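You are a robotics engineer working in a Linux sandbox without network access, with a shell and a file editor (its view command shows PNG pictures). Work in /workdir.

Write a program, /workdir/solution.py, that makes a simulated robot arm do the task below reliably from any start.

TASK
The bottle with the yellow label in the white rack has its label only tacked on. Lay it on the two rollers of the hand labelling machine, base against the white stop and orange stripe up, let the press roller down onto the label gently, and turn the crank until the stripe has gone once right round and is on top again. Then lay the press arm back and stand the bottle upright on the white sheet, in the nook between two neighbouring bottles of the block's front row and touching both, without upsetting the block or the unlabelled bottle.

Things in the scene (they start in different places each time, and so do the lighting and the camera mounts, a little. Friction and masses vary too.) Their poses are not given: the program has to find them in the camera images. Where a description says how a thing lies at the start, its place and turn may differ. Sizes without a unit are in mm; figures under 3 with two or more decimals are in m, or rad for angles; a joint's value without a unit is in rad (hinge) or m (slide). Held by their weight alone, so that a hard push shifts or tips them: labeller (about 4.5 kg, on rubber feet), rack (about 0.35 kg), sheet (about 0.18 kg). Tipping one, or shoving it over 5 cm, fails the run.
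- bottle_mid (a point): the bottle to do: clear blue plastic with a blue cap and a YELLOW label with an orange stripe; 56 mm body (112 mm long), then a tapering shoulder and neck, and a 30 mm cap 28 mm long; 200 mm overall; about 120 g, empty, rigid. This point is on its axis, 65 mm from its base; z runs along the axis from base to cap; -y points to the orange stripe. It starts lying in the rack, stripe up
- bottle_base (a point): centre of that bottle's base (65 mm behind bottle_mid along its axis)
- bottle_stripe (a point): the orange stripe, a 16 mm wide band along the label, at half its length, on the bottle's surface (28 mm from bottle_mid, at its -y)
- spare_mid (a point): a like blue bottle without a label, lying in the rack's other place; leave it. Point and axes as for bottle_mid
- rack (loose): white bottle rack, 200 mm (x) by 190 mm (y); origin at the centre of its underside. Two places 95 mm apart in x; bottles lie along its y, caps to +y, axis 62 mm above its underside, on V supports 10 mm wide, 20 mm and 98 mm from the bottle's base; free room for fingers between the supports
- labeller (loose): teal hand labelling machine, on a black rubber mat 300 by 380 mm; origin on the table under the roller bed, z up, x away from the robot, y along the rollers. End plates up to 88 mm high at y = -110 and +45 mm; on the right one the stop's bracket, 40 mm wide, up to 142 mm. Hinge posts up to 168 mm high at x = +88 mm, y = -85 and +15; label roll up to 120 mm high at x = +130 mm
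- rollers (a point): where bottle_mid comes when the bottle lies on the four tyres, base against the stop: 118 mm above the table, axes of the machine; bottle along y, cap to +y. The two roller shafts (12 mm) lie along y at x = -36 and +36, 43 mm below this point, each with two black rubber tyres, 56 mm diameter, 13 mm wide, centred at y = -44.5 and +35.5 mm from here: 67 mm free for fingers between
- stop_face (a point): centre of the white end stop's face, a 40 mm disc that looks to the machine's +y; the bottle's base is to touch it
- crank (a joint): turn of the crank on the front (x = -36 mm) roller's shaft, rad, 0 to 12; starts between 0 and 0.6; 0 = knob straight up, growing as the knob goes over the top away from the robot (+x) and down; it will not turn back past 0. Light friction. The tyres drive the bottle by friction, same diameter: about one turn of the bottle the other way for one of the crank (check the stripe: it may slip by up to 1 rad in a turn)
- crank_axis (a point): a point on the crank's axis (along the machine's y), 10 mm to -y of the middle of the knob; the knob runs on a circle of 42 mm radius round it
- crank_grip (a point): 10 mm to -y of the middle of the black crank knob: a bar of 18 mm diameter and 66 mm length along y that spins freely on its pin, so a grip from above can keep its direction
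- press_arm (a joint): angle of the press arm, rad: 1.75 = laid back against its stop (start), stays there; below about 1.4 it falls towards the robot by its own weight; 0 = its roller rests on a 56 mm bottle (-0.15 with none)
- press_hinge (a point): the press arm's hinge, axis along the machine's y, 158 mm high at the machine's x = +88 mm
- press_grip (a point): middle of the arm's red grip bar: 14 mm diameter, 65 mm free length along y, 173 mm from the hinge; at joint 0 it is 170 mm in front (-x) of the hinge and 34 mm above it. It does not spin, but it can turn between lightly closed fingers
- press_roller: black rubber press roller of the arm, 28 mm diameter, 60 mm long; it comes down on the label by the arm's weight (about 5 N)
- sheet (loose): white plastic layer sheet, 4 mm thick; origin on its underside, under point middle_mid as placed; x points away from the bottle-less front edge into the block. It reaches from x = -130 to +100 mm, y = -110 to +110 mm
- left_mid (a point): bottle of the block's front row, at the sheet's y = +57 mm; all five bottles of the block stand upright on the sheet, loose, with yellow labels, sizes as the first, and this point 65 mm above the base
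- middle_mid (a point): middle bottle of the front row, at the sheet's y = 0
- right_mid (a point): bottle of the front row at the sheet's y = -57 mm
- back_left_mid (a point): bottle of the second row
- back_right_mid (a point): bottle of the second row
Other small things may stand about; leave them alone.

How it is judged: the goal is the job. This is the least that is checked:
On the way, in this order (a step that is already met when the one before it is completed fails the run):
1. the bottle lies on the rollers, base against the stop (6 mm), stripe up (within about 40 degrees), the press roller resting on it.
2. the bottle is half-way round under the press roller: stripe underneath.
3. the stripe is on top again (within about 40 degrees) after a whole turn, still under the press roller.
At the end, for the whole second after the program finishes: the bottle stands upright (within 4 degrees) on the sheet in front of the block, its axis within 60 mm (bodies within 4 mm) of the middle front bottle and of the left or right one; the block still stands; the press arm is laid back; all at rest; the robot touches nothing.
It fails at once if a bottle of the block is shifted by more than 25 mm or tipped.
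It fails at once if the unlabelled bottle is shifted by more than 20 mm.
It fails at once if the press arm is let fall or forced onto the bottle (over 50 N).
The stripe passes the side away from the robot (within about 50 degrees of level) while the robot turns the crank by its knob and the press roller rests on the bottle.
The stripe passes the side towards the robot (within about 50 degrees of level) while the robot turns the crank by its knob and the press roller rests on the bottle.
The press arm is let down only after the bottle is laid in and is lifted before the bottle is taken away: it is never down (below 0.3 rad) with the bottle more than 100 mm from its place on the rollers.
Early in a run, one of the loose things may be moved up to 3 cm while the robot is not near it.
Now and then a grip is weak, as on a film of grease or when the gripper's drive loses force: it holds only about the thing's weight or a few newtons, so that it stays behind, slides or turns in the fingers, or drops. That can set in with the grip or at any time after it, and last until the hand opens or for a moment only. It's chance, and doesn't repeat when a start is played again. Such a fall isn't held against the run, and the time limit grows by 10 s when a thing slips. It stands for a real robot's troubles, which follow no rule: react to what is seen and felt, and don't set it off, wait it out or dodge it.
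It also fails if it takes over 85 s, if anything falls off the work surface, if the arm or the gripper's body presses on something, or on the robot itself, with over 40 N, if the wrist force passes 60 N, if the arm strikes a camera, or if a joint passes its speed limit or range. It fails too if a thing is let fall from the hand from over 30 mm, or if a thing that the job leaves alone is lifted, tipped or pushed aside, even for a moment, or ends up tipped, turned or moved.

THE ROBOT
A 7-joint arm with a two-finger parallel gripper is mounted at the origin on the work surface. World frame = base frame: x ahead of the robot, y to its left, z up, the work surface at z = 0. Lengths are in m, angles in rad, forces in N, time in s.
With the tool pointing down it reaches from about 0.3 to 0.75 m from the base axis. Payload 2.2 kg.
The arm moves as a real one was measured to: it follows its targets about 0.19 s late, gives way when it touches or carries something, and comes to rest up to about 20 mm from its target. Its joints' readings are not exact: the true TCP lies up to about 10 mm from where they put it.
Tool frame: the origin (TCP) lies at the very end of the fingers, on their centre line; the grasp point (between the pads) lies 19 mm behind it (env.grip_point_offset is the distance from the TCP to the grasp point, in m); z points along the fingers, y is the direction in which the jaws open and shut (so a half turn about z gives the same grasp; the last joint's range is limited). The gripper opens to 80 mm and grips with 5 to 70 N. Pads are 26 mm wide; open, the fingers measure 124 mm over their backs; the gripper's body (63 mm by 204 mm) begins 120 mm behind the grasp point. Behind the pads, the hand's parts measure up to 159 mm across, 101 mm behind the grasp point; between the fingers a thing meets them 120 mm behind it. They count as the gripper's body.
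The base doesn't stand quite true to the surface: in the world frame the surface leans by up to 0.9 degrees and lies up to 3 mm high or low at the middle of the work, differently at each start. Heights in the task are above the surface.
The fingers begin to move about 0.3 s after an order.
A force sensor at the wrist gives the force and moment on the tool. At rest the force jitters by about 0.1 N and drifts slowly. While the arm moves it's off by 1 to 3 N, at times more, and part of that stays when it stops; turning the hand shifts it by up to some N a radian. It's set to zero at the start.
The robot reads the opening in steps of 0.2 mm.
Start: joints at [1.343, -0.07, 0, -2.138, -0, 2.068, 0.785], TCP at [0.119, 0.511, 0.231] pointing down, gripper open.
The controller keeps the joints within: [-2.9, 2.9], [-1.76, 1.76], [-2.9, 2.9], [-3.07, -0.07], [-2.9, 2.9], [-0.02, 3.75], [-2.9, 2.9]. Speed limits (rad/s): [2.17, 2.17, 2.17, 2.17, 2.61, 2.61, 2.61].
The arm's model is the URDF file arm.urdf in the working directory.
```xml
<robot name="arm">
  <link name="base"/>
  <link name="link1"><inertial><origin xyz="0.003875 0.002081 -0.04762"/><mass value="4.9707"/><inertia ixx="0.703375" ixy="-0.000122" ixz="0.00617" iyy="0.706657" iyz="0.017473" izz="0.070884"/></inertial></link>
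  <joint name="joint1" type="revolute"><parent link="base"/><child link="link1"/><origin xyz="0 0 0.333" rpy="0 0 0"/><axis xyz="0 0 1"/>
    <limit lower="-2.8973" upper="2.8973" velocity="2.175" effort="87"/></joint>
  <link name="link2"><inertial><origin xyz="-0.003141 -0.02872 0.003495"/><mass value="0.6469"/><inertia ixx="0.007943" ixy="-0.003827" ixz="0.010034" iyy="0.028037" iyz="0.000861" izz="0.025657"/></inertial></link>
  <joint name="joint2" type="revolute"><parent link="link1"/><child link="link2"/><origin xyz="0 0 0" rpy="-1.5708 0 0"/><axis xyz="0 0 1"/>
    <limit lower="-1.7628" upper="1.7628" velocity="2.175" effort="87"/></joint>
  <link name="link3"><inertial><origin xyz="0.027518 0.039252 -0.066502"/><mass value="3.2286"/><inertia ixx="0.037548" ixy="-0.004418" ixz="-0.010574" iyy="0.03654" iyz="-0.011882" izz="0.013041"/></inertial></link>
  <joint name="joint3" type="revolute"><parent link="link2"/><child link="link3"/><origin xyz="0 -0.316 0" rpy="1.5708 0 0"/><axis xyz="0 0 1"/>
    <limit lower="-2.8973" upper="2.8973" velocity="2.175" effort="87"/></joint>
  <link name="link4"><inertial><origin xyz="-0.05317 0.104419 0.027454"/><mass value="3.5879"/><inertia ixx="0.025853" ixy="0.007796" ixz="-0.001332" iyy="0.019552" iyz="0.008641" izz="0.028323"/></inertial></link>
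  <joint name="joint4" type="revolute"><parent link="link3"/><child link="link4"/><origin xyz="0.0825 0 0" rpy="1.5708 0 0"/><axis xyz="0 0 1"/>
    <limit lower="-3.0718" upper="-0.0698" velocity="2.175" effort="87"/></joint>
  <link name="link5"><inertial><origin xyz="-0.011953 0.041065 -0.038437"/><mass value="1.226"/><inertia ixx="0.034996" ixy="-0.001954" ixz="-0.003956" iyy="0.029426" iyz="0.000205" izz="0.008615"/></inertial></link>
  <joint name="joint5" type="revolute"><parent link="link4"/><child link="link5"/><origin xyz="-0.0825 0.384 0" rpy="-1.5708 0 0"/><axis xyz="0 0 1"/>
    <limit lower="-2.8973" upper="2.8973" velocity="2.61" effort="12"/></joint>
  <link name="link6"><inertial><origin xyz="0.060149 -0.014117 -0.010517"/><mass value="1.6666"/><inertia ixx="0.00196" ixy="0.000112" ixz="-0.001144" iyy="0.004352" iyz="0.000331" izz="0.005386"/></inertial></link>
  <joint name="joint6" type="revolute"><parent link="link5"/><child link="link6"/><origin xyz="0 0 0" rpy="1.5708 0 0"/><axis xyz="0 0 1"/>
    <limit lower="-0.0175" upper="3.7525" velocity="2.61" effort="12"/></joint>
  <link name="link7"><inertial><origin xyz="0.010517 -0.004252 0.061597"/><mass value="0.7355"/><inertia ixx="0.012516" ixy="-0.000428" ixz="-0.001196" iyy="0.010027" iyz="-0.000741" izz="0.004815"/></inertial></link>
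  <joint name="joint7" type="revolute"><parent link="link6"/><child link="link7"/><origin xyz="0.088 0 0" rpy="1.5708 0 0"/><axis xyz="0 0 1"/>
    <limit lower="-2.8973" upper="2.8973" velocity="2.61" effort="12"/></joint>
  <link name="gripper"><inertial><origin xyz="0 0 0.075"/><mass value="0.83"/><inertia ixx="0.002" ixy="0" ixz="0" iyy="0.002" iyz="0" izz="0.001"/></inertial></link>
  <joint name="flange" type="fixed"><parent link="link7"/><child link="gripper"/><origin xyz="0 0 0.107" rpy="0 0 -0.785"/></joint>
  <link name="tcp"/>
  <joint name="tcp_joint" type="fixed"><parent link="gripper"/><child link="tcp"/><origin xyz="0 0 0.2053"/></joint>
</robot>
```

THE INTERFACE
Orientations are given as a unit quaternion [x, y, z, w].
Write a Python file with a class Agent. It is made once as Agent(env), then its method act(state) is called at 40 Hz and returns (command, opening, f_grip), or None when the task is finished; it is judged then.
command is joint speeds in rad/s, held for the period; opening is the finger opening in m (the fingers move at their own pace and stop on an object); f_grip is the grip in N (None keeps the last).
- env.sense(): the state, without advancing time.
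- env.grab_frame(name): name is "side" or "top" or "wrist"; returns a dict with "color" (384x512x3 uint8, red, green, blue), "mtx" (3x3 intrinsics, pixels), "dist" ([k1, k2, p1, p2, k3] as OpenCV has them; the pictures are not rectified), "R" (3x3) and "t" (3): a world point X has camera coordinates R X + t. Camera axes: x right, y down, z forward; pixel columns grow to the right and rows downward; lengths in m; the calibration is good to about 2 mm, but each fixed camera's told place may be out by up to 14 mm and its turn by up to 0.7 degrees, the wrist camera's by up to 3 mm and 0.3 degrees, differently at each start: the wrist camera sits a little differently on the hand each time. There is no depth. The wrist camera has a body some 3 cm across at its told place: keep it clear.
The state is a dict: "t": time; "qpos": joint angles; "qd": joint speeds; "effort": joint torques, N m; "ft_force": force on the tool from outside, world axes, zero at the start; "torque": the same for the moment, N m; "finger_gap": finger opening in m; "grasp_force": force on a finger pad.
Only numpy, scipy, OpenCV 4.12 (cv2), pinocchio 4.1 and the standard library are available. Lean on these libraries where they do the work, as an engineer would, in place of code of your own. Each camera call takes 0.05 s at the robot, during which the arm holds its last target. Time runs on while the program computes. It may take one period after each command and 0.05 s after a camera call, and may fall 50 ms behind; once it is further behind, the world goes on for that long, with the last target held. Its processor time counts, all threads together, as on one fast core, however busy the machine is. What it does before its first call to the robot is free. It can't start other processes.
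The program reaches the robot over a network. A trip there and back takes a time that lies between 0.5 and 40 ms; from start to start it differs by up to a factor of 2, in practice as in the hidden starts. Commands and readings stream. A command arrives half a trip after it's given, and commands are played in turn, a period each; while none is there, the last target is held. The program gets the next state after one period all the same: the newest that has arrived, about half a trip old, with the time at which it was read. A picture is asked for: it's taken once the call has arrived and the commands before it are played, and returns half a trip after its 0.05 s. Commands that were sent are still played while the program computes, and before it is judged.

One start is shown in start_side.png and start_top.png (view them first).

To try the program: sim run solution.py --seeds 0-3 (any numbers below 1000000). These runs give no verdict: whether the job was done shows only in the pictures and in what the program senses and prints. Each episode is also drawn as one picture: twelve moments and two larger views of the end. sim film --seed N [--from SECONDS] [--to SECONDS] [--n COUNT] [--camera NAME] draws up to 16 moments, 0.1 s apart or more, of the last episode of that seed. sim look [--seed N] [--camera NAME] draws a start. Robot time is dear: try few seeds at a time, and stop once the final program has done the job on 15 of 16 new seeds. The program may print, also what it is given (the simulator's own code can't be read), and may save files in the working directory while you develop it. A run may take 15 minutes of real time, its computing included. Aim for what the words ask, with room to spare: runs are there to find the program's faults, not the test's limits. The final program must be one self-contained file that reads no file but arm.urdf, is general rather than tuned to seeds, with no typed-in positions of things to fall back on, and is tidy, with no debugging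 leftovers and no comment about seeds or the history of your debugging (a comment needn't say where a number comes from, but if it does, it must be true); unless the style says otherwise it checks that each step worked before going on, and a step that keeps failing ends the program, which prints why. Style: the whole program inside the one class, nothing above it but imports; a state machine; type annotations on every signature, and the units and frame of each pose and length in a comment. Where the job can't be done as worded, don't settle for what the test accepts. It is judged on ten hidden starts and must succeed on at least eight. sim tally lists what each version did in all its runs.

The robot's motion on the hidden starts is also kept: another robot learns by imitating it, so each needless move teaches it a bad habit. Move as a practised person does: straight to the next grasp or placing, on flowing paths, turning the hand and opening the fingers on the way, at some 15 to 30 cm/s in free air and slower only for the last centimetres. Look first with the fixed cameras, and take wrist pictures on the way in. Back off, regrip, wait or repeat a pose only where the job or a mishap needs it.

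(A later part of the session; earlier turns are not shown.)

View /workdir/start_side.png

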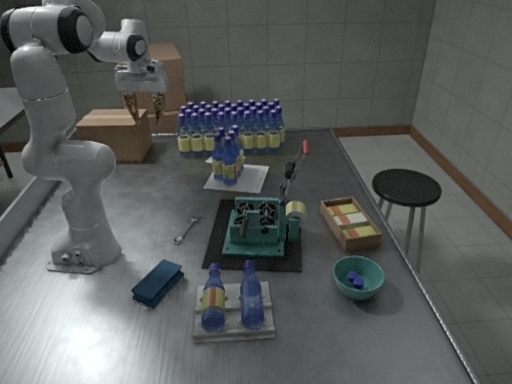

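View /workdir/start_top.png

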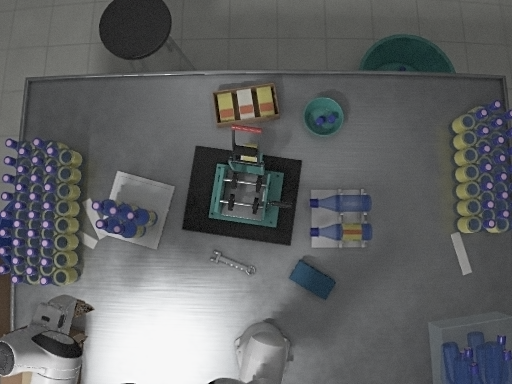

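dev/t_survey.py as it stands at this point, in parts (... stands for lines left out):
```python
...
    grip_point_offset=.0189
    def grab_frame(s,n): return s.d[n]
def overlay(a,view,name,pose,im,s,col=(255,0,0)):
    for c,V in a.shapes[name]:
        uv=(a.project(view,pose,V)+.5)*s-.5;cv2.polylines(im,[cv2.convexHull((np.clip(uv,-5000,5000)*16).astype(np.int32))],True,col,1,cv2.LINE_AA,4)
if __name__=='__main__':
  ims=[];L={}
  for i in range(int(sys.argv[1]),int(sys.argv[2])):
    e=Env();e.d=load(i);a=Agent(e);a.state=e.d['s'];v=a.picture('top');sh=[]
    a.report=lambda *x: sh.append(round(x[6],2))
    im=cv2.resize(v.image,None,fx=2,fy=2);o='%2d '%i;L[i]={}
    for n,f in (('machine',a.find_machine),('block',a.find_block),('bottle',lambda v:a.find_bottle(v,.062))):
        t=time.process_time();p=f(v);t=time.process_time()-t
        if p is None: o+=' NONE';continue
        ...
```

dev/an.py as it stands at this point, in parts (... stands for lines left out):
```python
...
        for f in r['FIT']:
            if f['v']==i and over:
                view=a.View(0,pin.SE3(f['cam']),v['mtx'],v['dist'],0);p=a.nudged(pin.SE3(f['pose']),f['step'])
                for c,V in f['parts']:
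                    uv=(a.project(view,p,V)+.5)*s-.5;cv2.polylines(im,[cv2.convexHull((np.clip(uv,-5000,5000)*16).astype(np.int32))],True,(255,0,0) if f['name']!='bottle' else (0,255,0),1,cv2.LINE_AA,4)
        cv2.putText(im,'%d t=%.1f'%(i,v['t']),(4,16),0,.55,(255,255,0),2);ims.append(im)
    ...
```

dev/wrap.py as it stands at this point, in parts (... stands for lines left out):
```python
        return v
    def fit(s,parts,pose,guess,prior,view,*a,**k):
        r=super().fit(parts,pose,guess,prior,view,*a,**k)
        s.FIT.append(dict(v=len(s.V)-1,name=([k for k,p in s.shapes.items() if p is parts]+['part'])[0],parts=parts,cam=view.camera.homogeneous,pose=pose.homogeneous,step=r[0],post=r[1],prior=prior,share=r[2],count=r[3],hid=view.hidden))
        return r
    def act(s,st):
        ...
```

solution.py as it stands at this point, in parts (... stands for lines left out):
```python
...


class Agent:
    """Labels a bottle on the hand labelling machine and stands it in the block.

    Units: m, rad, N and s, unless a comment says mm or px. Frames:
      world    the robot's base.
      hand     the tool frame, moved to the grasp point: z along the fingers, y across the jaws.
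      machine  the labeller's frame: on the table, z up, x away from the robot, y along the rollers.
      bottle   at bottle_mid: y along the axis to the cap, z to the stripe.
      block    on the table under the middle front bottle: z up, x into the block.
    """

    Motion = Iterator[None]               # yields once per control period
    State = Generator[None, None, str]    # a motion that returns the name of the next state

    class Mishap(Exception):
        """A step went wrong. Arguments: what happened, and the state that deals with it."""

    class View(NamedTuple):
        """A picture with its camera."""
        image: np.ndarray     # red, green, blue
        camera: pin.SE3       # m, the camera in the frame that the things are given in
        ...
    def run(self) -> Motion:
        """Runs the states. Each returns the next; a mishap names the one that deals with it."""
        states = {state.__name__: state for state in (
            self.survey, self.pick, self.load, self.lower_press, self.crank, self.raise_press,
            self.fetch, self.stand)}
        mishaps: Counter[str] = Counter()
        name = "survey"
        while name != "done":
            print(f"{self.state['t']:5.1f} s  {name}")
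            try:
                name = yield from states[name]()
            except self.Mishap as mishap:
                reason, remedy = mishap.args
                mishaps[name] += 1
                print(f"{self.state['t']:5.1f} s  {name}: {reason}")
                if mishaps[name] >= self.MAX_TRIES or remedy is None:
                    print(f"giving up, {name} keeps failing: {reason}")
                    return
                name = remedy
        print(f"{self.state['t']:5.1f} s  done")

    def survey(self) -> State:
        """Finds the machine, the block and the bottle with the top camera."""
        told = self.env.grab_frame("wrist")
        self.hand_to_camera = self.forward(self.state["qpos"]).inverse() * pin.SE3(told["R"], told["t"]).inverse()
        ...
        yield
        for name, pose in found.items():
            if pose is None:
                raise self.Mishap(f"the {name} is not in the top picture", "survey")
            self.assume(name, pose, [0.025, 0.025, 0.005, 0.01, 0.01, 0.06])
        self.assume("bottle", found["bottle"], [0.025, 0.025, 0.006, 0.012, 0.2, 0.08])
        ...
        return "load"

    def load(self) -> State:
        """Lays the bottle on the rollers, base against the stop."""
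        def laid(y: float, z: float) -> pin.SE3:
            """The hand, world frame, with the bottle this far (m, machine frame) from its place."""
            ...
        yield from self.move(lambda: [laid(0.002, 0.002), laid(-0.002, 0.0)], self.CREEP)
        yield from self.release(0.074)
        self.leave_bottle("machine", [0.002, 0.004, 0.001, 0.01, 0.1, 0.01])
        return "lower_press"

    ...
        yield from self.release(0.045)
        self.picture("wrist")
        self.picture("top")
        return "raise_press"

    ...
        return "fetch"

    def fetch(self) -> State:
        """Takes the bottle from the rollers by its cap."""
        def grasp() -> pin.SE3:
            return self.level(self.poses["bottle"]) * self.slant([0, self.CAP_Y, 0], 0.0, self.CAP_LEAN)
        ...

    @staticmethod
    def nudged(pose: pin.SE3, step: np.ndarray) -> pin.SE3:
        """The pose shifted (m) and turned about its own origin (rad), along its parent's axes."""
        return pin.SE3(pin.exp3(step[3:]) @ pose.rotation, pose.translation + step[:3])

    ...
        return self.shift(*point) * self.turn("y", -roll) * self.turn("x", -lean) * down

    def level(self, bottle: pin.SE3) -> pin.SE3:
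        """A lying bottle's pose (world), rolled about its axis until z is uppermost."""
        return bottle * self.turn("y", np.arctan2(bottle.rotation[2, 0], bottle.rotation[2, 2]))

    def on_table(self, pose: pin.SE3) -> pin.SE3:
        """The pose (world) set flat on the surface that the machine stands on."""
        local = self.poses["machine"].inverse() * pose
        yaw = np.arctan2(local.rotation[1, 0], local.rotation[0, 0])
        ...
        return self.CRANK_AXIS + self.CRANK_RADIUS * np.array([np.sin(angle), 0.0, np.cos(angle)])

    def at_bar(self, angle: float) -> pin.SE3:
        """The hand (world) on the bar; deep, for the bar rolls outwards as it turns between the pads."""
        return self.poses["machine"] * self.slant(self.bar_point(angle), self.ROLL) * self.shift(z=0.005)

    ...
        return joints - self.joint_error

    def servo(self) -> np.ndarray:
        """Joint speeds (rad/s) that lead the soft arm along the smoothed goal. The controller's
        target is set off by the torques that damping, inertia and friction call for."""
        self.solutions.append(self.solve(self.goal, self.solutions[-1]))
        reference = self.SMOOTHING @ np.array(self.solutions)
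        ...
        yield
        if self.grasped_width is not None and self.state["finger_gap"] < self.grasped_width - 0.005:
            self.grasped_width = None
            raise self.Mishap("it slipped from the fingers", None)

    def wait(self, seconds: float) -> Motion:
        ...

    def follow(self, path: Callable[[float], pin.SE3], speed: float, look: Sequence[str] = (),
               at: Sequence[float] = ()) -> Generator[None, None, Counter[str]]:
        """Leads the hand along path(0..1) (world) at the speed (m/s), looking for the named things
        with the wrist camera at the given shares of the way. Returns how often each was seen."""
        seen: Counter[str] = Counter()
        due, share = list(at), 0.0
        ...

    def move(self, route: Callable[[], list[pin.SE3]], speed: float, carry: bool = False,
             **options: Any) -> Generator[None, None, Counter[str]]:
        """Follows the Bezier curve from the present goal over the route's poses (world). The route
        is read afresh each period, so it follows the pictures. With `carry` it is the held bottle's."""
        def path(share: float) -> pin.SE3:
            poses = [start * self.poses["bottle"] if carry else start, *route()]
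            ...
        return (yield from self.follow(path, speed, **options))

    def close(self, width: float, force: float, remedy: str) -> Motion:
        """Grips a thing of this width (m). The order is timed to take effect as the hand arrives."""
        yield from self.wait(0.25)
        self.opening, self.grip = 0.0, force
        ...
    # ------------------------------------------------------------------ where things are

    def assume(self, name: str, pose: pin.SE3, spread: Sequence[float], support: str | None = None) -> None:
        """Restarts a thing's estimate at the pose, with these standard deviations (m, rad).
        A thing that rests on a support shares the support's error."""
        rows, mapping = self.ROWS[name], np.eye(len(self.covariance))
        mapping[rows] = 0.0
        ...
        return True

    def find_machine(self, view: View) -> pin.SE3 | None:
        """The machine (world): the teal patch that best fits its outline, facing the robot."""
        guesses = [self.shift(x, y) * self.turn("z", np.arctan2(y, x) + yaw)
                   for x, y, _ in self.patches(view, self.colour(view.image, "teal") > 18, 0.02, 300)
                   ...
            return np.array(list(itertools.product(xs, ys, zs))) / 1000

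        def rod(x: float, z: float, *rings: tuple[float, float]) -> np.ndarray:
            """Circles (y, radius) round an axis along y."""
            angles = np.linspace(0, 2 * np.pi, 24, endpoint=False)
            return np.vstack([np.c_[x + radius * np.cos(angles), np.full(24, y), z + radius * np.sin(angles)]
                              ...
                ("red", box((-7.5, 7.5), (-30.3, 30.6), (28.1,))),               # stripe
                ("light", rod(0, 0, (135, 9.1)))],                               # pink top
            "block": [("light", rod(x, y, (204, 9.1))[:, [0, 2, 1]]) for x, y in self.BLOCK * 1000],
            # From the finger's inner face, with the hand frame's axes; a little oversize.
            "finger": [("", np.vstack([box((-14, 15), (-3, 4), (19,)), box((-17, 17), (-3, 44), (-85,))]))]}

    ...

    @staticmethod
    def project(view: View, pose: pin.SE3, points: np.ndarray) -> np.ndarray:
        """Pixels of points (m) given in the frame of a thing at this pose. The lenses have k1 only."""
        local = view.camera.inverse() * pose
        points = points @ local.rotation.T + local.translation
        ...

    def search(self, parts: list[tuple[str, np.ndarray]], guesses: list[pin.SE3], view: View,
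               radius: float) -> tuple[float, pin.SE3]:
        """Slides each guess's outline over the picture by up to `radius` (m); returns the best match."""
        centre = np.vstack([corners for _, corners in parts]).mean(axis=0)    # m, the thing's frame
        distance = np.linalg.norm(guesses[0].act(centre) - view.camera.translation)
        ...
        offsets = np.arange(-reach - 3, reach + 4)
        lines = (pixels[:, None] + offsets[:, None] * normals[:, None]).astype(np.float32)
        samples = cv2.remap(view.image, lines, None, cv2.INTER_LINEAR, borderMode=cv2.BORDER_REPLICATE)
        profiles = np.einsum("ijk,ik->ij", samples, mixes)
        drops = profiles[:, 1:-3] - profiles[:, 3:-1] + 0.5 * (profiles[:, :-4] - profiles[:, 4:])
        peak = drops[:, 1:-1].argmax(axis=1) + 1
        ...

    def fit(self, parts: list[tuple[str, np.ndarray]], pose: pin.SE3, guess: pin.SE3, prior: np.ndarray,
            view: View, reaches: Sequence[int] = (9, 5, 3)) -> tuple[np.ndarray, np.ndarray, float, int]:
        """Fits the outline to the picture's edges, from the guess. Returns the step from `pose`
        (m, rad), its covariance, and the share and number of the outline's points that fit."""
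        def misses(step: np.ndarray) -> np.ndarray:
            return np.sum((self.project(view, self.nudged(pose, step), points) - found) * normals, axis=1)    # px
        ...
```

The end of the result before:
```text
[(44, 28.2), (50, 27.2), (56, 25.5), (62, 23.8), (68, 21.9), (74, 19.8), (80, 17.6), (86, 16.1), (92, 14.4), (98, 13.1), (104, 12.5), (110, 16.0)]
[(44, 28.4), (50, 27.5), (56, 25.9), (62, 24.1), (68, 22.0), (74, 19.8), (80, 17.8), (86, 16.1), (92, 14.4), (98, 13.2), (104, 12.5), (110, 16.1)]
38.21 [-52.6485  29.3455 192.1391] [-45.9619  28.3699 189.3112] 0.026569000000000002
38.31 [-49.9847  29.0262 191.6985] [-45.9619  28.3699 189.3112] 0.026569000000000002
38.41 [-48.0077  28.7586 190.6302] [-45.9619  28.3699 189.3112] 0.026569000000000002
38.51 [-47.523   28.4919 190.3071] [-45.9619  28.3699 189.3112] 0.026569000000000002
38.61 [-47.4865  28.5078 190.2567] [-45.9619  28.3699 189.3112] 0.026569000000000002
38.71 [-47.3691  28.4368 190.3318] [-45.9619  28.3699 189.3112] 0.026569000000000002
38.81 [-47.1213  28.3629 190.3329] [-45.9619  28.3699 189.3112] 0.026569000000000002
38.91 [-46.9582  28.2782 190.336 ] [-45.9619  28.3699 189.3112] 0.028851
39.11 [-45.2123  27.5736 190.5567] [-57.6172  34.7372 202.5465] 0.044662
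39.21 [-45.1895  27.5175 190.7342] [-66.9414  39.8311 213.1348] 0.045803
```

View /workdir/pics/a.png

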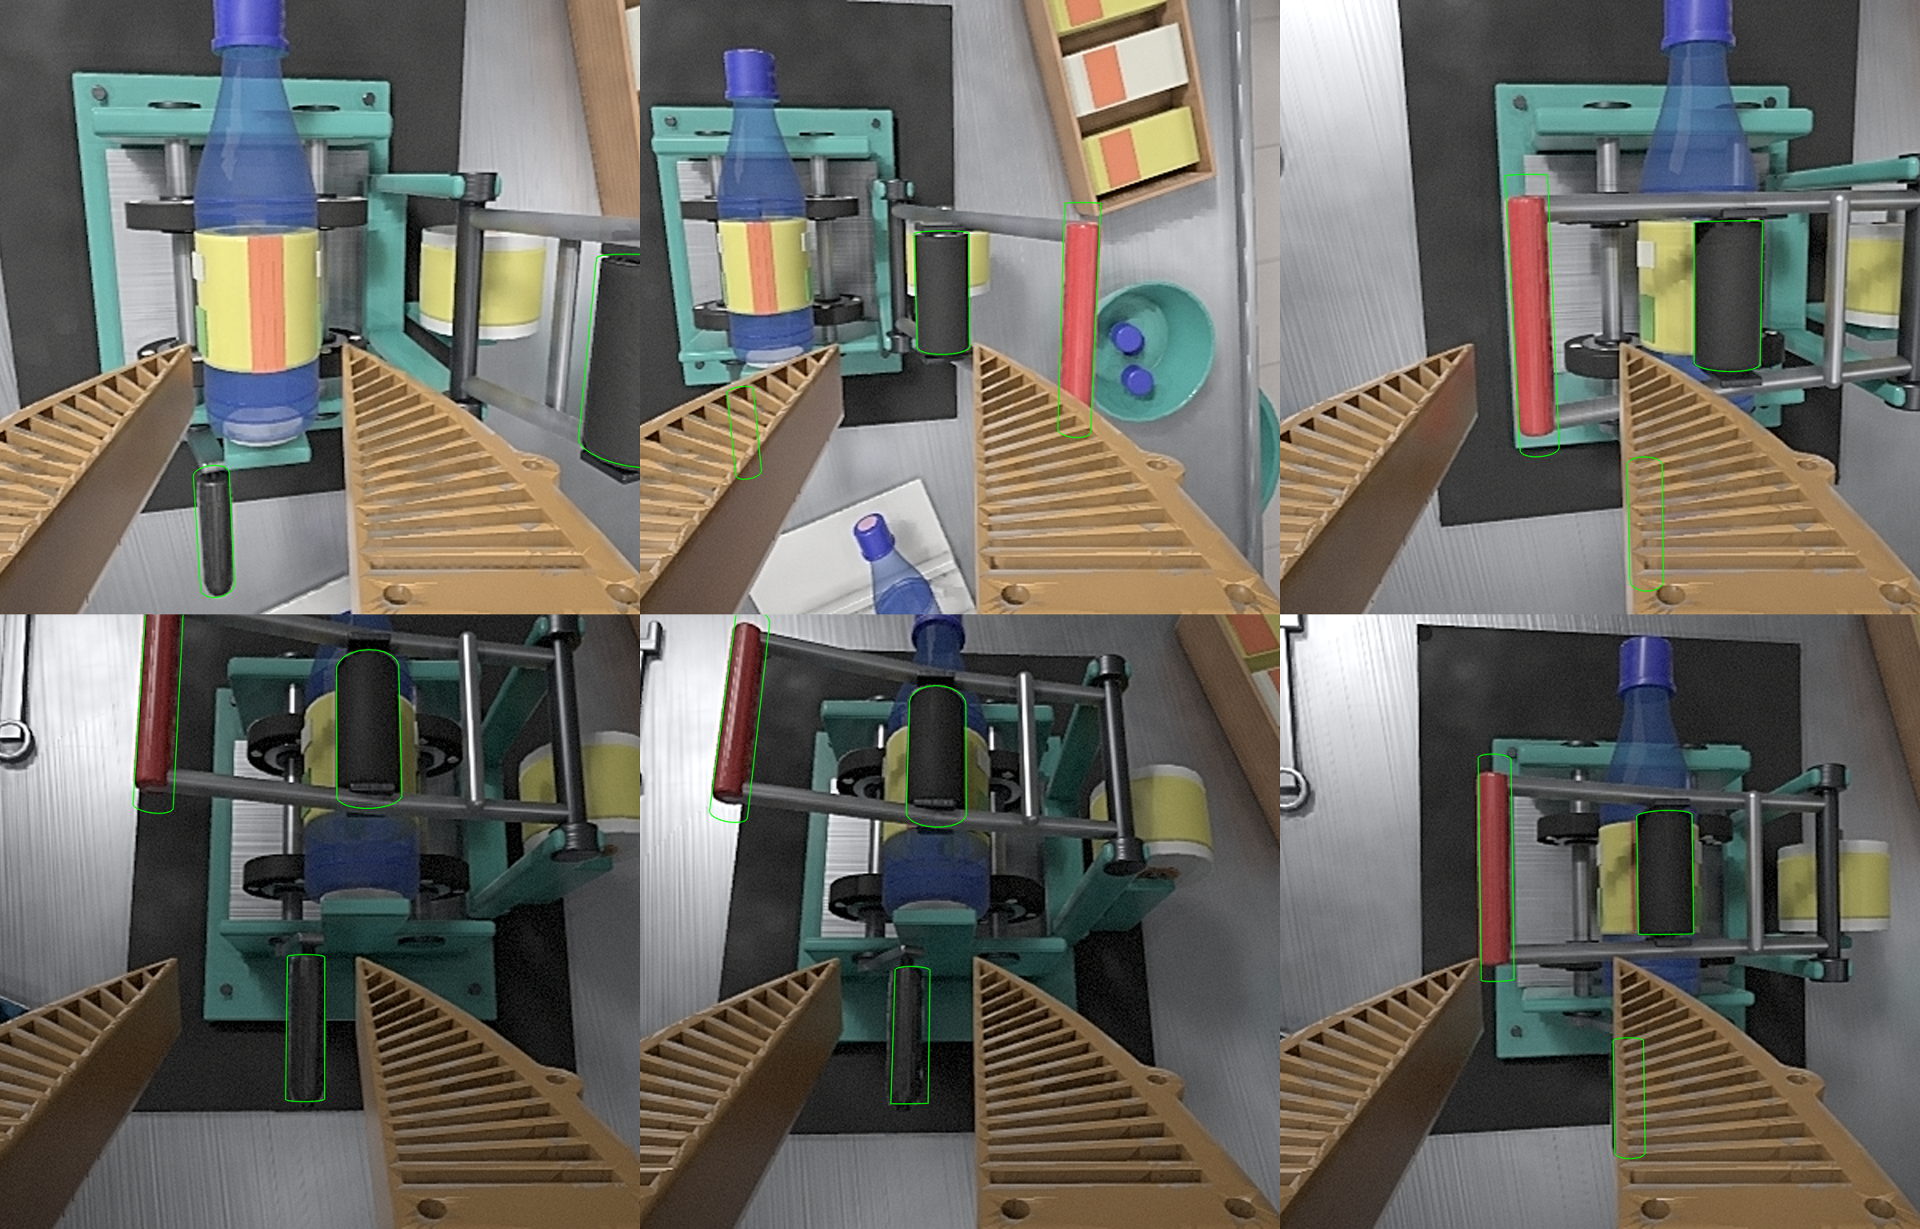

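```bash
cd /workdir; cp solution.py dev/v1.py; cat > solution.py <<'E'
import itertools
from collections import Counter, deque
from typing import Any, Callable, Generator, Iterator, NamedTuple, Sequence

import cv2
import numpy as np
import pinocchio as pin
from scipy.linalg import block_diag
from scipy.sparse.csgraph import connected_components


class Agent:
    """Labels a bottle on the hand labelling machine and stands it in the block.

    The job is a state machine (see `run`). The top camera finds the things. Their outlines are
    then fitted to wrist pictures on the way in, and a Kalman filter turns the fits into the
    things' poses and a calibration of the joint readings and the camera's mount.

    Units: m, rad, N and s, unless a comment says mm or px. Frames:
      world    the robot's base.
      hand     the tool frame, moved to the grasp point: z along the fingers, y across the jaws.
      machine  the labeller's: on the table, z up, x away from the robot, y along the rollers.
      bottle   at bottle_mid: y along the axis to the cap, z to the stripe.
      block    on the table under the middle front bottle: z up, x into the block.
    """

    Motion = Iterator[None]               # yields once per control period
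    State = Generator[None, None, str]    # a motion that returns the name of the next state

    class Mishap(Exception):
        """A step went wrong; the argument says how."""

    class View(NamedTuple):
        """A picture with its camera."""
        image: np.ndarray     # red, green, blue
        camera: pin.SE3       # m, the camera in the frame that the things' poses are given in
        mtx: np.ndarray       # px
        dist: np.ndarray
        hidden: np.ndarray    # non-zero where something else covers the view

    class Part(NamedTuple):
        """A convex piece of a thing, of one colour."""
        colour: str
        corners: np.ndarray                            # m, the thing's frame
        facing: Sequence[float] | None = None          # of a flat mark, which shows on one side only

    # The state that deals with a mishap in each state.
    REMEDIES = {"survey": "survey", "pick": "recover", "load": "recover", "align": "align",
                "lower_press": "find_press", "crank": "crank", "raise_press": "find_press",
                "fetch": "recover", "stand": "recover", "check": "recover", "regrip": "recover",
                "set_down": "recover", "find_press": "find_press", "recover": "scan_table",
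                "scan_table": "scan_table"}
    MAX_TRIES = 4

    # The arm's impedance controller and joint friction, identified from its torque readings.
    PERIOD = 0.025                                                 # s
    DELAY = 0.10                                                   # s, command to torque
    JOINT_STIFFNESS = np.diag([40.0, 30, 50, 25, 35, 25, 10])      # N m/rad
    JOINT_DAMPING = np.diag([4.5, 6, 5, 5, 3, 2, 1])               # N m s/rad
    FLANGE_STIFFNESS = np.diag([400.0, 400, 400, 15, 15, 15])      # N/m, N m/rad
    FLANGE_DAMPING = np.diag([37.0, 37, 37, 2, 2, 2])              # N s/m, N m s/rad
    FRICTION = np.array([0.6, 1.0, 0.75, 0.7, 0.85, 0.7, 0.33])    # N m
    EXTRA_WEIGHT, BOTTLE_WEIGHT = 1.5, 1.2                         # N, beyond the arm's model
    SMOOTHING = np.hanning(20)[1:-1] / np.hanning(20).sum()        # weights of the last periods

    FAST, BRISK, SLOW, CREEP = 0.29, 0.17, 0.08, 0.025    # m/s: from free air down to contact
    TURN_RATE, CRANK_RATE = 0.9, 1.7                      # rad/s, of the hand and of the crank

    # The bottle: m, bottle frame.
    RADIUS, BASE_Y, CAP_Y, CAP_WIDTH = 0.028, -0.065, 0.121, 0.030
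    BODY_GRIP_Y = 0.003      # between the rack's supports, and between the tyres
    RACK_HEIGHT = 0.062      # m, of the bottle's axis above the table

    # The machine: m, machine frame.
    ROLLERS = np.array([0.0, -0.035, 0.118])
    HINGE = np.array([0.088, -0.035, 0.158])
    BAR_FROM_HINGE = np.array([-0.170, 0.0, 0.034])    # with the press arm at 0
    CRANK_AXIS = np.array([-0.036, -0.172, 0.075])
    CRANK_RADIUS, BAR_WIDTH, KNOB_WIDTH = 0.042, 0.014, 0.018
    PRESS_BACK, CRANK_LIMIT = 1.75, 11.9               # rad

    # The block: m, block frame. Front row (left, middle, right), then the second row.
    BLOCK = np.array([[0, 0.057], [0, 0], [0, -0.057], [0.05, 0.0285], [0.05, -0.0285]])
    SHEET_TOP, CAP_TOP = 0.004, 0.204

    # The hand's slant, rad. Rolled towards the robot, its body clears the raised press roller.
    # Leant away from the machine at the crank, its camera sees the label. Leant over the cap,
    # it can stand the bottle up and still point 45 degrees down.
    ROLL, CRANK_LEAN, CAP_LEAN = np.radians([11.0, -34.0, 45.0])

    # Mixes of red, green and blue in which a part is brighter than what surrounds it.
    COLOURS = {"teal": (-1, 0.8, 0.2), "dark": (-0.33, -0.33, -0.33), "light": (0.8, 0, 0),
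               "yellow": (0.5, 0.5, -1), "red": (1, -1, 0), "blue": (-0.5, -0.5, 1),
               "not teal": (1, -1.2, -0.2)}

    # Rows of the Kalman filter: errors of the joint readings, of the wrist camera's mount
    # (camera frame) and of the things' poses (m, then rad, along the axes the pose is given in).
    ROWS = {"joints": slice(0, 7), "mount": slice(7, 13), "machine": slice(13, 19),
            "bottle": slice(19, 25), "block": slice(25, 31)}
    MOVED = (0.022, 0.022, 0.004, 0.008, 0.008, 0.06)    # m, rad: spread of a thing that may have moved

    def __init__(self, env: Any) -> None:
        cv2.setNumThreads(1)
        self.env = env
        self.model = pin.buildModelFromUrdf("arm.urdf")
        self.data = self.model.createData()
        self.flange = self.model.getFrameId("gripper")
        frames = self.model.frames
        self.flange_to_hand = (frames[self.flange].placement.inverse()    # m, flange frame
                               * frames[self.model.getFrameId("tcp")].placement
                               * self.shift(z=-env.grip_point_offset))
        self.caps = self.BLOCK.copy()            # m, block frame: where its bottles stand now
        self.shapes = self.build_shapes()

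        self.poses: dict[str, pin.SE3] = {}      # m, world; the bottle's in the hand frame while held
        self.joint_error = np.zeros(7)           # rad, true angle minus reading
        self.mount_error = pin.SE3.Identity()    # m, true wrist camera in the told one's frame
        self.top_error = pin.SE3.Identity()      # m, world: takes the told top camera to the true one
        self.covariance = np.diag(np.r_[[0.01] * 7, [0.0012] * 3, [0.002] * 3, np.ones(18)] ** 2)
        self.seen: Counter[str] = Counter()      # sightings in the present state

        self.held = False                        # the bottle is in the hand
        self.labelled = False                    # it has had its turn under the press roller
        self.press_angle = self.PRESS_BACK       # rad
        self.crank_angle, self.crank_doubt = 0.3, 0.35    # rad: estimate, and how far it may be out
        self.crank_end: float | None = None      # rad, crank angle that will bring the stripe on top
        self.stripe_seen = False                 # on its way up, in this turn

        self.opening, self.grip = 0.08, 20.0     # m, N
        self.grasped_gap: float | None = None    # m, while the fingers ought to hold something
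        self.yielding = False                    # the machine guides the hand: do not fight it
        self.forces: deque[np.ndarray] = deque(maxlen=16)    # N, world
        self.guard_from = 0.0                    # s, when to start watching for collisions
        self.job: Agent.Motion | None = None

    def act(self, state: dict[str, Any]) -> tuple[np.ndarray, float, float] | None:
        self.state = state
        self.forces.append(state["ft_force"])
        if self.job is None:
            self.start()
            self.job = self.run()
        try:
            next(self.job)
        except StopIteration:
            return None
        return self.servo(), self.opening, self.grip

    def run(self) -> Motion:
        """Runs the states: each returns the next one's name, and a mishap leads to its remedy.
        Without mishaps: survey, pick, load, lower_press, crank, raise_press, fetch, stand, check."""
        mishaps: Counter[str] = Counter()
        name = "survey"
        while name != "done":
            print(f"{self.state['t']:5.1f} s  {name}")
            self.seen.clear()
            try:
                name = yield from getattr(self, name)()
            except self.Mishap as mishap:
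                print(f"{self.state['t']:5.1f} s  {name}: {mishap}")
                mishaps[name] += 1
                if mishaps[name] >= self.MAX_TRIES:
                    print(f"Giving up, {name} keeps failing: {mishap}")
                    return
                self.goal, self.guard_from = self.hand(), self.state["t"] + 1.0
                self.grasped_gap, self.yielding = None, False
                name = self.REMEDIES[name]
        print(f"{self.state['t']:5.1f} s  done")

    # ------------------------------------------------------------------ states of the job

    def survey(self) -> State:
        """Finds the machine, the block and the bottle with the top camera."""
        view = self.picture("top")
        found = {"machine": self.find_machine(view), "block": self.find_block(view),
                 "bottle": self.find_bottle(view, [self.RACK_HEIGHT])}
        yield
        for name, pose in found.items():
            if pose is None:
                raise self.Mishap(f"the {name} is not in the top picture")
            self.assume(name, pose, self.MOVED)
        self.assume("bottle", found["bottle"], [0.022, 0.022, 0.006, 0.012, 0.15, 0.08])
        return "pick"

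    def pick(self) -> State:
        """Takes the lying bottle by its body."""
        def grasp() -> pin.SE3:
            """World frame; straight down if the bottle lies on the table."""
            bottle = self.level(self.poses["bottle"])
            pose = bottle * self.slant([0, self.BODY_GRIP_Y, 0], self.ROLL * (bottle.translation[2] > 0.045))
            twist = self.twist(pose)
            return self.nudged(pose, np.r_[np.zeros(5), np.clip(twist, -2.7, 2.7) - twist])

        start = self.goal
        self.opening = 0.072 if self.poses["bottle"].translation[2] > 0.045 else 0.08
        yield from self.move(lambda: self.arc(start, grasp() * self.shift(z=-0.06), 0.33), self.FAST,
                             look=["bottle"], at=[0.85, 0.93, 1.0])
        self.confirm("bottle")
        yield from self.move(lambda: [grasp()], self.SLOW, look=["bottle"], at=[0.4])
        yield from self.take_bottle(2 * self.RADIUS, 40.0)
        return "load"

    def load(self) -> State:
        """Lays the bottle on the rollers, base against the stop."""
        def laid(y: float, z: float) -> pin.SE3:
            """The hand (world) with the bottle this far (m, machine frame) from its place. If the
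            bottle has tipped in the fingers, the hand leans to level it as far as there is room."""
            excess = self.pivot() - np.clip(self.pivot(), -0.85, 0.8)
            return (self.poses["machine"] * self.shift(*self.ROLLERS + [0, y, z]) * self.turn("y", -self.ROLL)
                    * self.turn("x", -excess) * self.gripped().inverse())

        yield from self.back_out(0.04)
        start = self.goal
        yield from self.move(lambda: self.arc(start, laid(0.012, 0.05), 0.28, 0.1), self.FAST,
                             look=["bottle", "machine"], at=[0.08, 0.6, 0.8, 1.0])
        self.confirm("machine")
        yield from self.move(lambda: [laid(0.007, 0.003)], self.SLOW, look=["bottle", "machine"], at=[0.5])
        yield from self.move(lambda: [laid(0.001, 0.002), laid(-0.002, 0.0)], self.CREEP)
        yield from self.leave_bottle(0.074, "machine", [0.002, 0.004, 0.002, 0.02, 0.1, 0.01])

        yield from self.back_out(0.045)
        self.confirm("bottle")
        local = self.poses["machine"].inverse() * self.poses["bottle"]
        if np.abs(local.translation - self.ROLLERS).max() > 0.0035 or local.rotation[1, 1] < np.cos(0.05):
            raise self.Mishap("the bottle does not lie on the rollers against the stop")
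        if self.labelled:
            return "fetch"
        stripe = self.stripe_angle(self.wrist_view(self.view))
        return "lower_press" if stripe is not None and abs(stripe) < 0.4 else "align"

    def lower_press(self) -> State:
        """Lets the press roller down until the label takes its weight."""
        yield from self.take_bar()
        yield from self.follow(lambda share: self.at_bar(self.PRESS_BACK * (1 - share) + 0.25 * share), self.BRISK)
        yield from self.follow(lambda share: self.at_bar(0.25 - 0.19 * share), 0.06)
        if not (yield from self.touch_down(lambda share: self.at_bar(0.06 - 0.17 * share), 2.5)):
            raise self.Mishap("the press roller was not felt to land")
        yield from self.release(0.05)
        self.press_angle = 0.0
        return "crank"

    def crank(self) -> State:
        """Turns the bottle once round under the press roller."""
        yield from self.turn_stripe_up(2 * np.pi)
        self.labelled = True
        return "raise_press"

    def raise_press(self) -> State:
        """Lays the press arm back against its stop."""
        yield from self.take_bar()
        yield from self.follow(lambda share: self.at_bar(1.6 * share), self.BRISK)
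        yield from self.follow(lambda share: self.at_bar(1.6 + (self.PRESS_BACK - 1.6) * share), 0.06)
        yield from self.release(0.05)
        self.press_angle = self.PRESS_BACK
        yield from self.back_out(0.045)
        self.look(["machine"])
        if not self.press_is_at(self.PRESS_BACK):
            raise self.Mishap("the press arm is not seen at its stop")
        return "fetch"

    def fetch(self) -> State:
        """Takes the bottle from the rollers by its cap."""
        def grasp(roll: float) -> pin.SE3:
            """World frame."""
            return self.level(self.poses["bottle"]) * self.slant([0, self.CAP_Y, 0], roll, self.CAP_LEAN)

        def camera_room(roll: float) -> float:
            """From the wrist camera to the nearest bottle of the block, m, as far as it matters."""
            camera = self.poses["block"].actInv((grasp(roll) * self.hand_to_camera).translation)
            return min(0.07, np.linalg.norm(self.caps - camera[:2], axis=1).min())

        def route() -> list[pin.SE3]:
            above = self.raised(grasp(roll), 0.05)
            aside = self.shift(*self.poses["machine"].rotation @ [-0.03, 0.1, 0.02]) * start
            return [aside, self.raised(above, 0.14), above]

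        self.assume("bottle", self.poses["machine"] * self.shift(*self.ROLLERS),
                    [0.001, 0.005, 0.001, 0.005, 0.2, 0.005], "machine")
        start, roll = self.goal, max([0.0, -0.2, -0.4, -0.6, 0.3], key=camera_room)
        self.opening = 0.056
        yield from self.move(route, self.FAST, look=["machine", "bottle"], at=[0.75, 1.0])
        self.confirm("bottle")
        yield from self.move(lambda: [grasp(roll)], self.SLOW, look=["bottle"], at=[0.4])
        yield from self.take_bottle(self.CAP_WIDTH, 65.0)
        return "stand"

    def stand(self) -> State:
        """Slides the upright bottle into the nook until the soft arm leans on both neighbours.
        Its base leads a little, so that no gap opens when it rights itself."""
        def stood(x: float, z: float) -> pin.SE3:
            """The bottle (world) this far (m, block frame) from its place."""
            return self.upright(self.nook() + [x, 0], z, -0.015)

        watch = {"carry": True, "look": ["bottle", "block"]}
        if self.in_world("bottle").rotation[2, 1] < 0.9:
            yield from self.carry_upright(lambda: stood(-0.035, 0.03))
            self.confirm("block")
            yield from self.move(lambda: [stood(-0.026, 0.005), stood(-0.01, 0.003)], 0.06, at=[0.5, 1.0], **watch)
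        else:
            start = self.goal * self.gripped()
            yield from self.move(lambda: [self.raised(start, 0.008), stood(-0.012, 0.006), stood(-0.005, 0.003)],
                                 0.06, at=[0.5, 1.0], **watch)
        yield from self.move(lambda: [stood(0.005, 0.003), stood(0.005, 0.003), stood(0.004, -0.001)],
                             self.CREEP, carry=True)
        yield from self.leave_bottle(0.044, "block", [0.004, 0.004, 0.001, 0.003, 0.003, 0.1])
        return "check"

    def check(self) -> State:
        """Withdraws, and measures the gaps to the two neighbours from the caps."""
        yield from self.back_out(0.065)
        yield from self.wait(0.45)
        self.confirm("block")
        view, block = self.wrist_view(self.view), self.poses["block"]
        own = self.find_cap(view, block.actInv(self.poses["bottle"].translation)[:2], 0.025)
        caps = [self.find_cap(view, cap, 0.015) for cap in self.caps]
        if own is None:
            raise self.Mishap("the bottle does not stand where it was put")
        if any(cap is None for cap in caps[:3]):
            raise self.Mishap("a bottle of the block's front row is not seen standing")
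        self.caps[:3] = caps[:3]
        self.shapes = self.build_shapes()
        self.assume("bottle", self.upright(own), [0.001, 0.001, 0.001, 0.002, 0.002, 0.3], "block")
        gaps = np.linalg.norm(self.caps[self.neighbours()] - own, axis=1) - 2 * self.RADIUS
        print(f"{self.state['t']:5.1f} s  gaps to the neighbours: {gaps[0] * 1000:.1f} and {gaps[1] * 1000:.1f} mm")
        if gaps.max() > 0.0025:
            raise self.Mishap("the bottle does not touch both neighbours")
        return "done"

    # ------------------------------------------------------------------ states after a mishap

    def align(self) -> State:
        """Turns the stripe up before the press comes down, for a bottle that has rolled."""
        yield from self.turn_stripe_up(0.0)
        yield from self.back_out(0.045)
        self.assume("bottle", self.level(self.poses["bottle"]), [0.001, 0.004, 0.001, 0.005, 0.2, 0.005], "machine")
        return "lower_press"

    def find_press(self) -> State:
        """Sees which way the press arm has fallen, and goes on from there."""
        def above() -> list[pin.SE3]:
            return [self.poses["machine"] * self.slant(self.HINGE + [-0.06, 0, 0.21], self.ROLL)]

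        self.opening = 0.05
        for step in (self.back_out(0.05), self.move(above, self.FAST)):
            yield from step
            yield from self.wait(0.4)
            self.look(["machine"])
            if self.press_is_at(0.0):
                self.press_angle = 0.0
                return "raise_press" if self.labelled else "crank"
            if self.press_is_at(self.PRESS_BACK):
                self.press_angle = self.PRESS_BACK
                return "fetch" if self.labelled else "lower_press"
        raise self.Mishap("the press arm is neither on the bottle nor laid back")

    def recover(self) -> State:
        """Puts the bottle down if it is still in the hand, then finds it again with the wrist camera."""
        if self.held:
            yield from self.wait(0.5)
        if self.held and self.state["finger_gap"] > 0.008:
            if not self.near_origin():
                return "set_down" if self.state["finger_gap"] < 0.04 else "load"
            yield from self.move(lambda: [self.origin], self.SLOW)
            yield from self.release(self.state["finger_gap"] + 0.02)
        last = self.in_world("bottle")
        self.held, self.poses["bottle"] = False, last
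        self.opening = max(self.opening, 0.05)

        for attempt in range(12):
            if attempt == 0 and self.goal.translation[2] < 0.23:
                start = self.goal
                yield from self.move(lambda: [self.raised(start, max(0.05, 0.2 - start.translation[2]))], self.BRISK)
            yield from self.wait(0.35)
            self.look(["machine", "block"])
            view = self.wrist_view(self.view)
            place = self.find_cap(view, self.poses["block"].actInv(last.translation)[:2], 0.03)
            if place is not None and np.linalg.norm(self.caps - place, axis=1).min() > 0.04:
                self.assume("bottle", self.upright(place), [0.003, 0.003, 0.001, 0.002, 0.002, 0.3], "block")
                return "regrip"
            pose = self.find_bottle(view, [self.RADIUS, self.RACK_HEIGHT, 0.09, self.ROLLERS[2]], 0.25)
            if pose is None:
                raise self.Mishap("the bottle is not in the wrist picture")
            at_rest = np.linalg.norm(pose.translation - last.translation) < 0.003
            self.poses["bottle"] = last = pose
            if at_rest:
                stripe = self.stripe_angle(view)
                rolled = self.level(pose) * self.turn("y", np.pi if stripe is None else stripe)
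                self.assume("bottle", rolled, [0.004, 0.004, 0.006, 0.05, 0.05, 0.05])
                local = self.poses["machine"].inverse() * pose
                on_rollers = np.abs(local.translation - self.ROLLERS).max() < 0.012 and local.rotation[1, 1] > 0.99
                return "fetch" if self.labelled and on_rollers else "pick"
        raise self.Mishap("the bottle does not come to rest")

    def scan_table(self) -> State:
        """Draws the arm out of the top camera's way, finds the fallen bottle and goes over it."""
        start = self.goal
        bearing = np.arctan2(start.translation[1], start.translation[0])
        back = self.turn("z", bearing) * self.slant([0.3, 0, 0.4], 0.0)
        pose = self.find_bottle(self.picture("top"), [0.05])
        if pose is None:
            yield from self.move(lambda: [self.raised(start, max(0.0, 0.45 - start.translation[2])), back], self.FAST)
            yield from self.wait(0.5)
            pose = self.find_bottle(self.picture("top"), [0.05])
        if pose is None:
            raise self.Mishap("the bottle is not in the top picture")
        start = self.goal
        over = self.turn("z", np.arctan2(pose.translation[1], pose.translation[0]))
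        over = over * self.slant([np.linalg.norm(pose.translation[:2]), -0.08, 0.27], 0.0)
        self.opening = 0.08
        yield from self.move(lambda: self.arc(start, over, 0.4), self.FAST)
        self.poses["bottle"] = pose
        return "recover"

    def set_down(self) -> State:
        """Stands a bottle that has swung in the fingers on the free part of the sheet."""
        def stood(z: float) -> pin.SE3:
            """The bottle (world) this high (m) above its place."""
            return self.upright(self.nook() + [-0.045, 0], z)

        self.grasped_gap, self.grip_pivot = self.state["finger_gap"], None
        self.look(["bottle"])
        yield from self.carry_upright(lambda: stood(0.04))
        yield from self.move(lambda: [stood(0.012)], self.SLOW, carry=True, look=["bottle", "block"], at=[1.0])
        yield from self.touch_down(lambda share: stood(0.012 - 0.025 * share) * self.gripped().inverse(), 2.0)
        yield from self.leave_bottle(0.05, "block", [0.01, 0.01, 0.001, 0.003, 0.003, 0.1])
        return "recover"

    def regrip(self) -> State:
        """Takes the standing bottle by its cap."""
        def grasp() -> pin.SE3:
            """World frame."""
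            place = self.poses["block"].actInv(self.poses["bottle"].translation)[:2]
            return self.upright(place) * self.slant([0, self.CAP_Y, 0], 0.0, self.CAP_LEAN)

        def route() -> list[pin.SE3]:
            behind = grasp() * self.shift(z=-0.045)
            room = 0.1 * np.linalg.norm(pin.log3(start.rotation.T @ behind.rotation))    # m, to turn in
            return [self.raised(start, room), self.raised(behind, room), behind]

        start = self.goal
        self.opening = 0.046
        yield from self.move(route, self.BRISK, look=["block", "bottle"], at=[1.0])
        yield from self.move(lambda: [grasp()], self.SLOW, look=["block", "bottle"], at=[0.4])
        yield from self.take_bottle(self.CAP_WIDTH, 65.0)
        return "stand" if self.labelled else "load"

    # ------------------------------------------------------------------ steps that states share

    def take_bar(self) -> Motion:
        """Grips the press arm's bar lightly enough for it to turn between the pads."""
        def route() -> list[pin.SE3]:
            above = self.at_bar(self.press_angle) * self.shift(z=-0.05)
            lift = max(0.0, above.translation[2] + 0.015 - start.translation[2])
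            return [self.raised(start, lift), above * self.shift(z=-0.06), above]

        start = self.goal
        self.opening = 0.05
        yield from self.move(route, self.FAST, look=["machine"], at=[0.6])
        yield from self.move(lambda: [self.at_bar(self.press_angle)], self.SLOW, look=["machine"], at=[0.3])
        if not self.press_is_at(self.press_angle):
            raise self.Mishap("the press arm's bar is not where it should be")
        yield from self.close(self.BAR_WIDTH, 12.0)
        self.yielding = True

    def turn_stripe_up(self, expected: float) -> Motion:
        """Grips the knob and turns until the pictures put the stripe on top. It is `expected` (rad)
        to take that much, and the turn goes on for as long as the stripe has not come into view."""
        def route() -> list[pin.SE3]:
            above = self.at_knob(self.crank_angle) * self.shift(z=-0.05)
            reach = np.linalg.norm(above.translation - start.translation)
            return [self.raised(start, 0.2 * reach), self.raised(above * self.shift(z=-0.2 * reach), 0.3 * reach), above]

        self.opening = 0.06
        yield from self.back_out(0.04)
        start = self.goal
        yield from self.move(route, self.FAST, look=["machine"], at=[0.45])
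        if not self.press_is_at(self.press_angle, unless_hidden=True):
            raise self.Mishap("the press arm is not where it was left")
        if self.crank_doubt > 0.5:
            yield from self.wait(0.4)
        self.look(["machine"])
        self.crank_angle = self.find_knob()
        yield from self.move(lambda: [self.at_knob(self.crank_angle)], self.SLOW)
        self.crank_doubt = np.pi
        yield from self.close(self.KNOB_WIDTH, 25.0, meanwhile=self.resurvey)

        self.yielding = True
        lead, limit = self.crank_angle, min(self.CRANK_LIMIT, self.crank_angle + 2 * np.pi + 2.2)    # rad
        if self.crank_end is None:
            self.crank_end, self.stripe_seen = lead + expected, False
        next_look, arrived = 0.0, 0
        while arrived < 12:
            to_go = self.crank_end - self.crank_angle
            if to_go < 1.3 and self.state["t"] >= next_look and (to_go > 0.45 or not self.stripe_seen):
                self.watch_stripe()
                next_look = self.state["t"] + 0.3
            if self.crank_end > limit + 1.2:
                raise self.Mishap("the stripe does not come round")
            rate = self.CRANK_RATE if to_go > 1.3 or expected == 0.0 else 0.7 * self.CRANK_RATE
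            lead += np.clip(min(self.crank_end, limit) - lead, 0.0, rate * self.PERIOD)
            arrived = arrived + 1 if lead >= min(self.crank_end, limit) - 1e-6 else 0
            self.goal = self.at_knob(lead)
            yield from self.tick()
            x, _, z = self.poses["machine"].actInv(self.hand().translation) - self.CRANK_AXIS
            self.crank_angle = lead + self.wrap(np.arctan2(x, z) - lead)
        self.watch_stripe()
        if self.crank_end - self.crank_angle > 0.45:
            raise self.Mishap("the stripe is not on top yet")
        yield from self.release(0.06, 0.0)
        self.crank_end, self.crank_doubt = None, 0.35
        yield from self.back_out(0.045)

    def watch_stripe(self) -> None:
        """Corrects the end of the turn. The wrist camera sees the label only while the knob is high."""
        if np.cos(self.crank_angle) > 0.4:
            view = self.wrist_view(self.picture("wrist"))
        else:
            view = self.picture("top")
        stripe = self.stripe_angle(view)
        if stripe is not None and (stripe > -0.5 or self.stripe_seen):
            self.crank_end, self.stripe_seen = self.crank_angle + stripe, True
        elif not self.stripe_seen:
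            self.crank_end = max(self.crank_end, self.crank_angle + 1.1)

    def resurvey(self) -> None:
        """With the arm at the crank: calibrates the top camera on the machine and finds the block anew."""
        view = self.picture("top")
        machine = self.best_fit(self.shapes["machine"], [self.poses["machine"]], view, 0.045, 0.008)
        if machine is not None:
            correction = self.poses["machine"] * machine.inverse()
            self.top_error = correction * self.top_error
            view = view._replace(camera=correction * view.camera)
        block = self.find_block(view)
        if block is None:
            block = self.poses["block"]
        self.assume("block", self.on_table(block), [0.012, 0.012, 0.001, 0.002, 0.002, 0.04], "machine")

    def carry_upright(self, end: Callable[[], pin.SE3]) -> Motion:
        """Lifts the bottle clear of the machine by its cap and swings it upright, to `end` (world)."""
        def route() -> list[pin.SE3]:
            half = np.r_[(start.translation[:2] + end().translation[:2]) / 2, 0.33]    # m, world
            return [self.raised(start, 0.1), pin.SE3(end().rotation, half), self.raised(end(), 0.07), end()]

        hand = self.goal
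        yield from self.move(lambda: [self.raised(hand, 0.06)], self.BRISK, look=["bottle"], at=[0.0])
        start = self.goal * self.gripped()
        yield from self.move(route, self.FAST, carry=True, look=["bottle", "block"], at=[0.06, 0.35, 0.8, 1.0])

    def take_bottle(self, width: float, force: float) -> Motion:
        """Grips the bottle (width in m). From now on its pose is given in the hand frame."""
        yield from self.close(width, force)
        pose = self.hand().inverse() * self.poses["bottle"]
        axis = pose.rotation[:, 1]
        centred = self.nudged(pose, np.r_[0, -pose.translation[1], 0, np.cross(axis, axis * [1, 0, 1])])
        self.held, self.origin = True, self.goal    # m, world: where the hand took it
        self.assume("bottle", centred, [0.003, 0.001, 0.003, 0.015, 0.025, 0.015])
        self.grip_pivot: float | None = self.pivot()

    def leave_bottle(self, opening: float, support: str, spread: Sequence[float]) -> Motion:
        """Lets go (opening in m) of the bottle, which settles on its support within `spread` (m, rad)."""
        yield from self.release(opening)
        pose = self.in_world("bottle")
        self.held = False
        self.assume("bottle", pose, spread, support)

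    def confirm(self, name: str) -> None:
        """Goes on only if the wrist camera has seen the thing on this approach."""
        if not self.seen[name] or name == "bottle":
            self.look([name])
        if not self.seen[name]:
            raise self.Mishap(f"the wrist camera does not find the {name}")

    # ------------------------------------------------------------------ poses

    @staticmethod
    def shift(x: float = 0.0, y: float = 0.0, z: float = 0.0) -> pin.SE3:
        return pin.SE3(np.eye(3), np.array([x, y, z], float))

    @staticmethod
    def turn(axis: str, angle: float) -> pin.SE3:
        return pin.SE3(pin.utils.rotate(axis, float(angle)), np.zeros(3))

    @staticmethod
    def wrap(angle: float) -> float:
        return (angle + np.pi) % (2 * np.pi) - np.pi

    @staticmethod
    def nudged(pose: pin.SE3, step: np.ndarray) -> pin.SE3:
        """The pose shifted (m) and turned about its own origin (rad), along its parent's axes."""
        return pin.SE3(pin.exp3(step[3:]) @ pose.rotation, pose.translation + step[:3])

    @staticmethod
    def step_between(start: pin.SE3, end: pin.SE3) -> np.ndarray:
        """The inverse of `nudged`."""
        return np.r_[end.translation - start.translation, pin.log3(end.rotation @ start.rotation.T)]

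    @staticmethod
    def lever(arm: np.ndarray) -> np.ndarray:
        """Maps a small rigid motion at one point to that at a point which lies `arm` (m) from it."""
        matrix = np.eye(6)
        matrix[:3, 3:] = -pin.skew(arm)
        return matrix

    def raised(self, pose: pin.SE3, height: float) -> pin.SE3:
        return self.shift(z=height) * pose

    def slant(self, point: Sequence[float], roll: float, lean: float = 0.0) -> pin.SE3:
        """The hand gripping, from above, a bar that runs along y through the point (m), with its
        camera on the +y side and its wrist rolled towards -x and leant towards +y (rad)."""
        down = pin.SE3(np.array([[0.0, 1, 0], [1, 0, 0], [0, 0, -1]]), np.zeros(3))
        return self.shift(*point) * self.turn("y", -roll) * self.turn("x", -lean) * down

    def twist(self, hand: pin.SE3) -> float:
        """How far (rad) a hand pose (world) turns the last joint from the middle of its range."""
        bearing = np.arctan2(hand.translation[1], hand.translation[0])
        return self.wrap(np.arctan2(hand.rotation[1, 1], hand.rotation[0, 1]) + np.pi / 4 - bearing)

    def arc(self, start: pin.SE3, end: pin.SE3, height: float, drop: float = 0.17) -> list[pin.SE3]:
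        """A route (world) that rises towards `height` (m), swings round the robot's base, and comes
        in along the fingers from `drop` (m) behind its end. A short way needs less of each."""
        span = min(1.0, np.linalg.norm((end.translation - start.translation)[:2]) / 0.2)
        first = self.raised(start, span * max(0.0, height - start.translation[2]))
        last = end * self.shift(z=-drop * span)
        middle = (first.translation + last.translation) / 2
        middle[:2] *= max(1.0, 0.5 * span / np.linalg.norm(middle[:2]))
        turned = self.turn("z", (self.twist(start) - self.twist(end)) / 2).rotation @ end.rotation
        return [first, pin.SE3(turned, middle), last, end]

    def level(self, bottle: pin.SE3) -> pin.SE3:
        """A lying bottle's pose (world), rolled about its axis until z is uppermost."""
        return bottle * self.turn("y", np.arctan2(bottle.rotation[2, 0], bottle.rotation[2, 2]))

    def gripped(self) -> pin.SE3:
        """The held bottle's pose (hand frame), rolled about its axis until x runs across the jaws."""
        bottle = self.poses["bottle"]
        return bottle * self.turn("y", np.arctan2(-bottle.rotation[1, 2], bottle.rotation[1, 0]))

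    def pivot(self) -> float:
        """The held bottle's angle (rad) about the jaws' axis: 0 across the fingers, growing cap down."""
        axis = self.poses["bottle"].rotation[:, 1]
        return np.arctan2(axis[2], axis[0])

    def near_origin(self) -> bool:
        """Whether the hand is still over the place where it took the bottle."""
        offset = self.hand().translation - self.origin.translation    # m, world
        return bool(np.linalg.norm(offset[:2]) < 0.04 and offset[2] < 0.13)

    def in_world(self, name: str) -> pin.SE3:
        return self.hand() * self.poses[name] if name == "bottle" and self.held else self.poses[name]

    def on_table(self, pose: pin.SE3) -> pin.SE3:
        """The pose (world) set flat on the surface that the machine stands on."""
        local = self.poses["machine"].inverse() * pose
        yaw = np.arctan2(local.rotation[1, 0], local.rotation[0, 0])
        return self.poses["machine"] * self.shift(*local.translation[:2]) * self.turn("z", yaw)

    def side(self) -> float:
        """+1 or -1: the side of the block, along its y, that is nearer the robot."""
        return 1.0 if self.poses["block"].actInv(np.zeros(3))[1] > 0 else -1.0

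    def neighbours(self) -> list[int]:
        """The two bottles of the front row that form the nook."""
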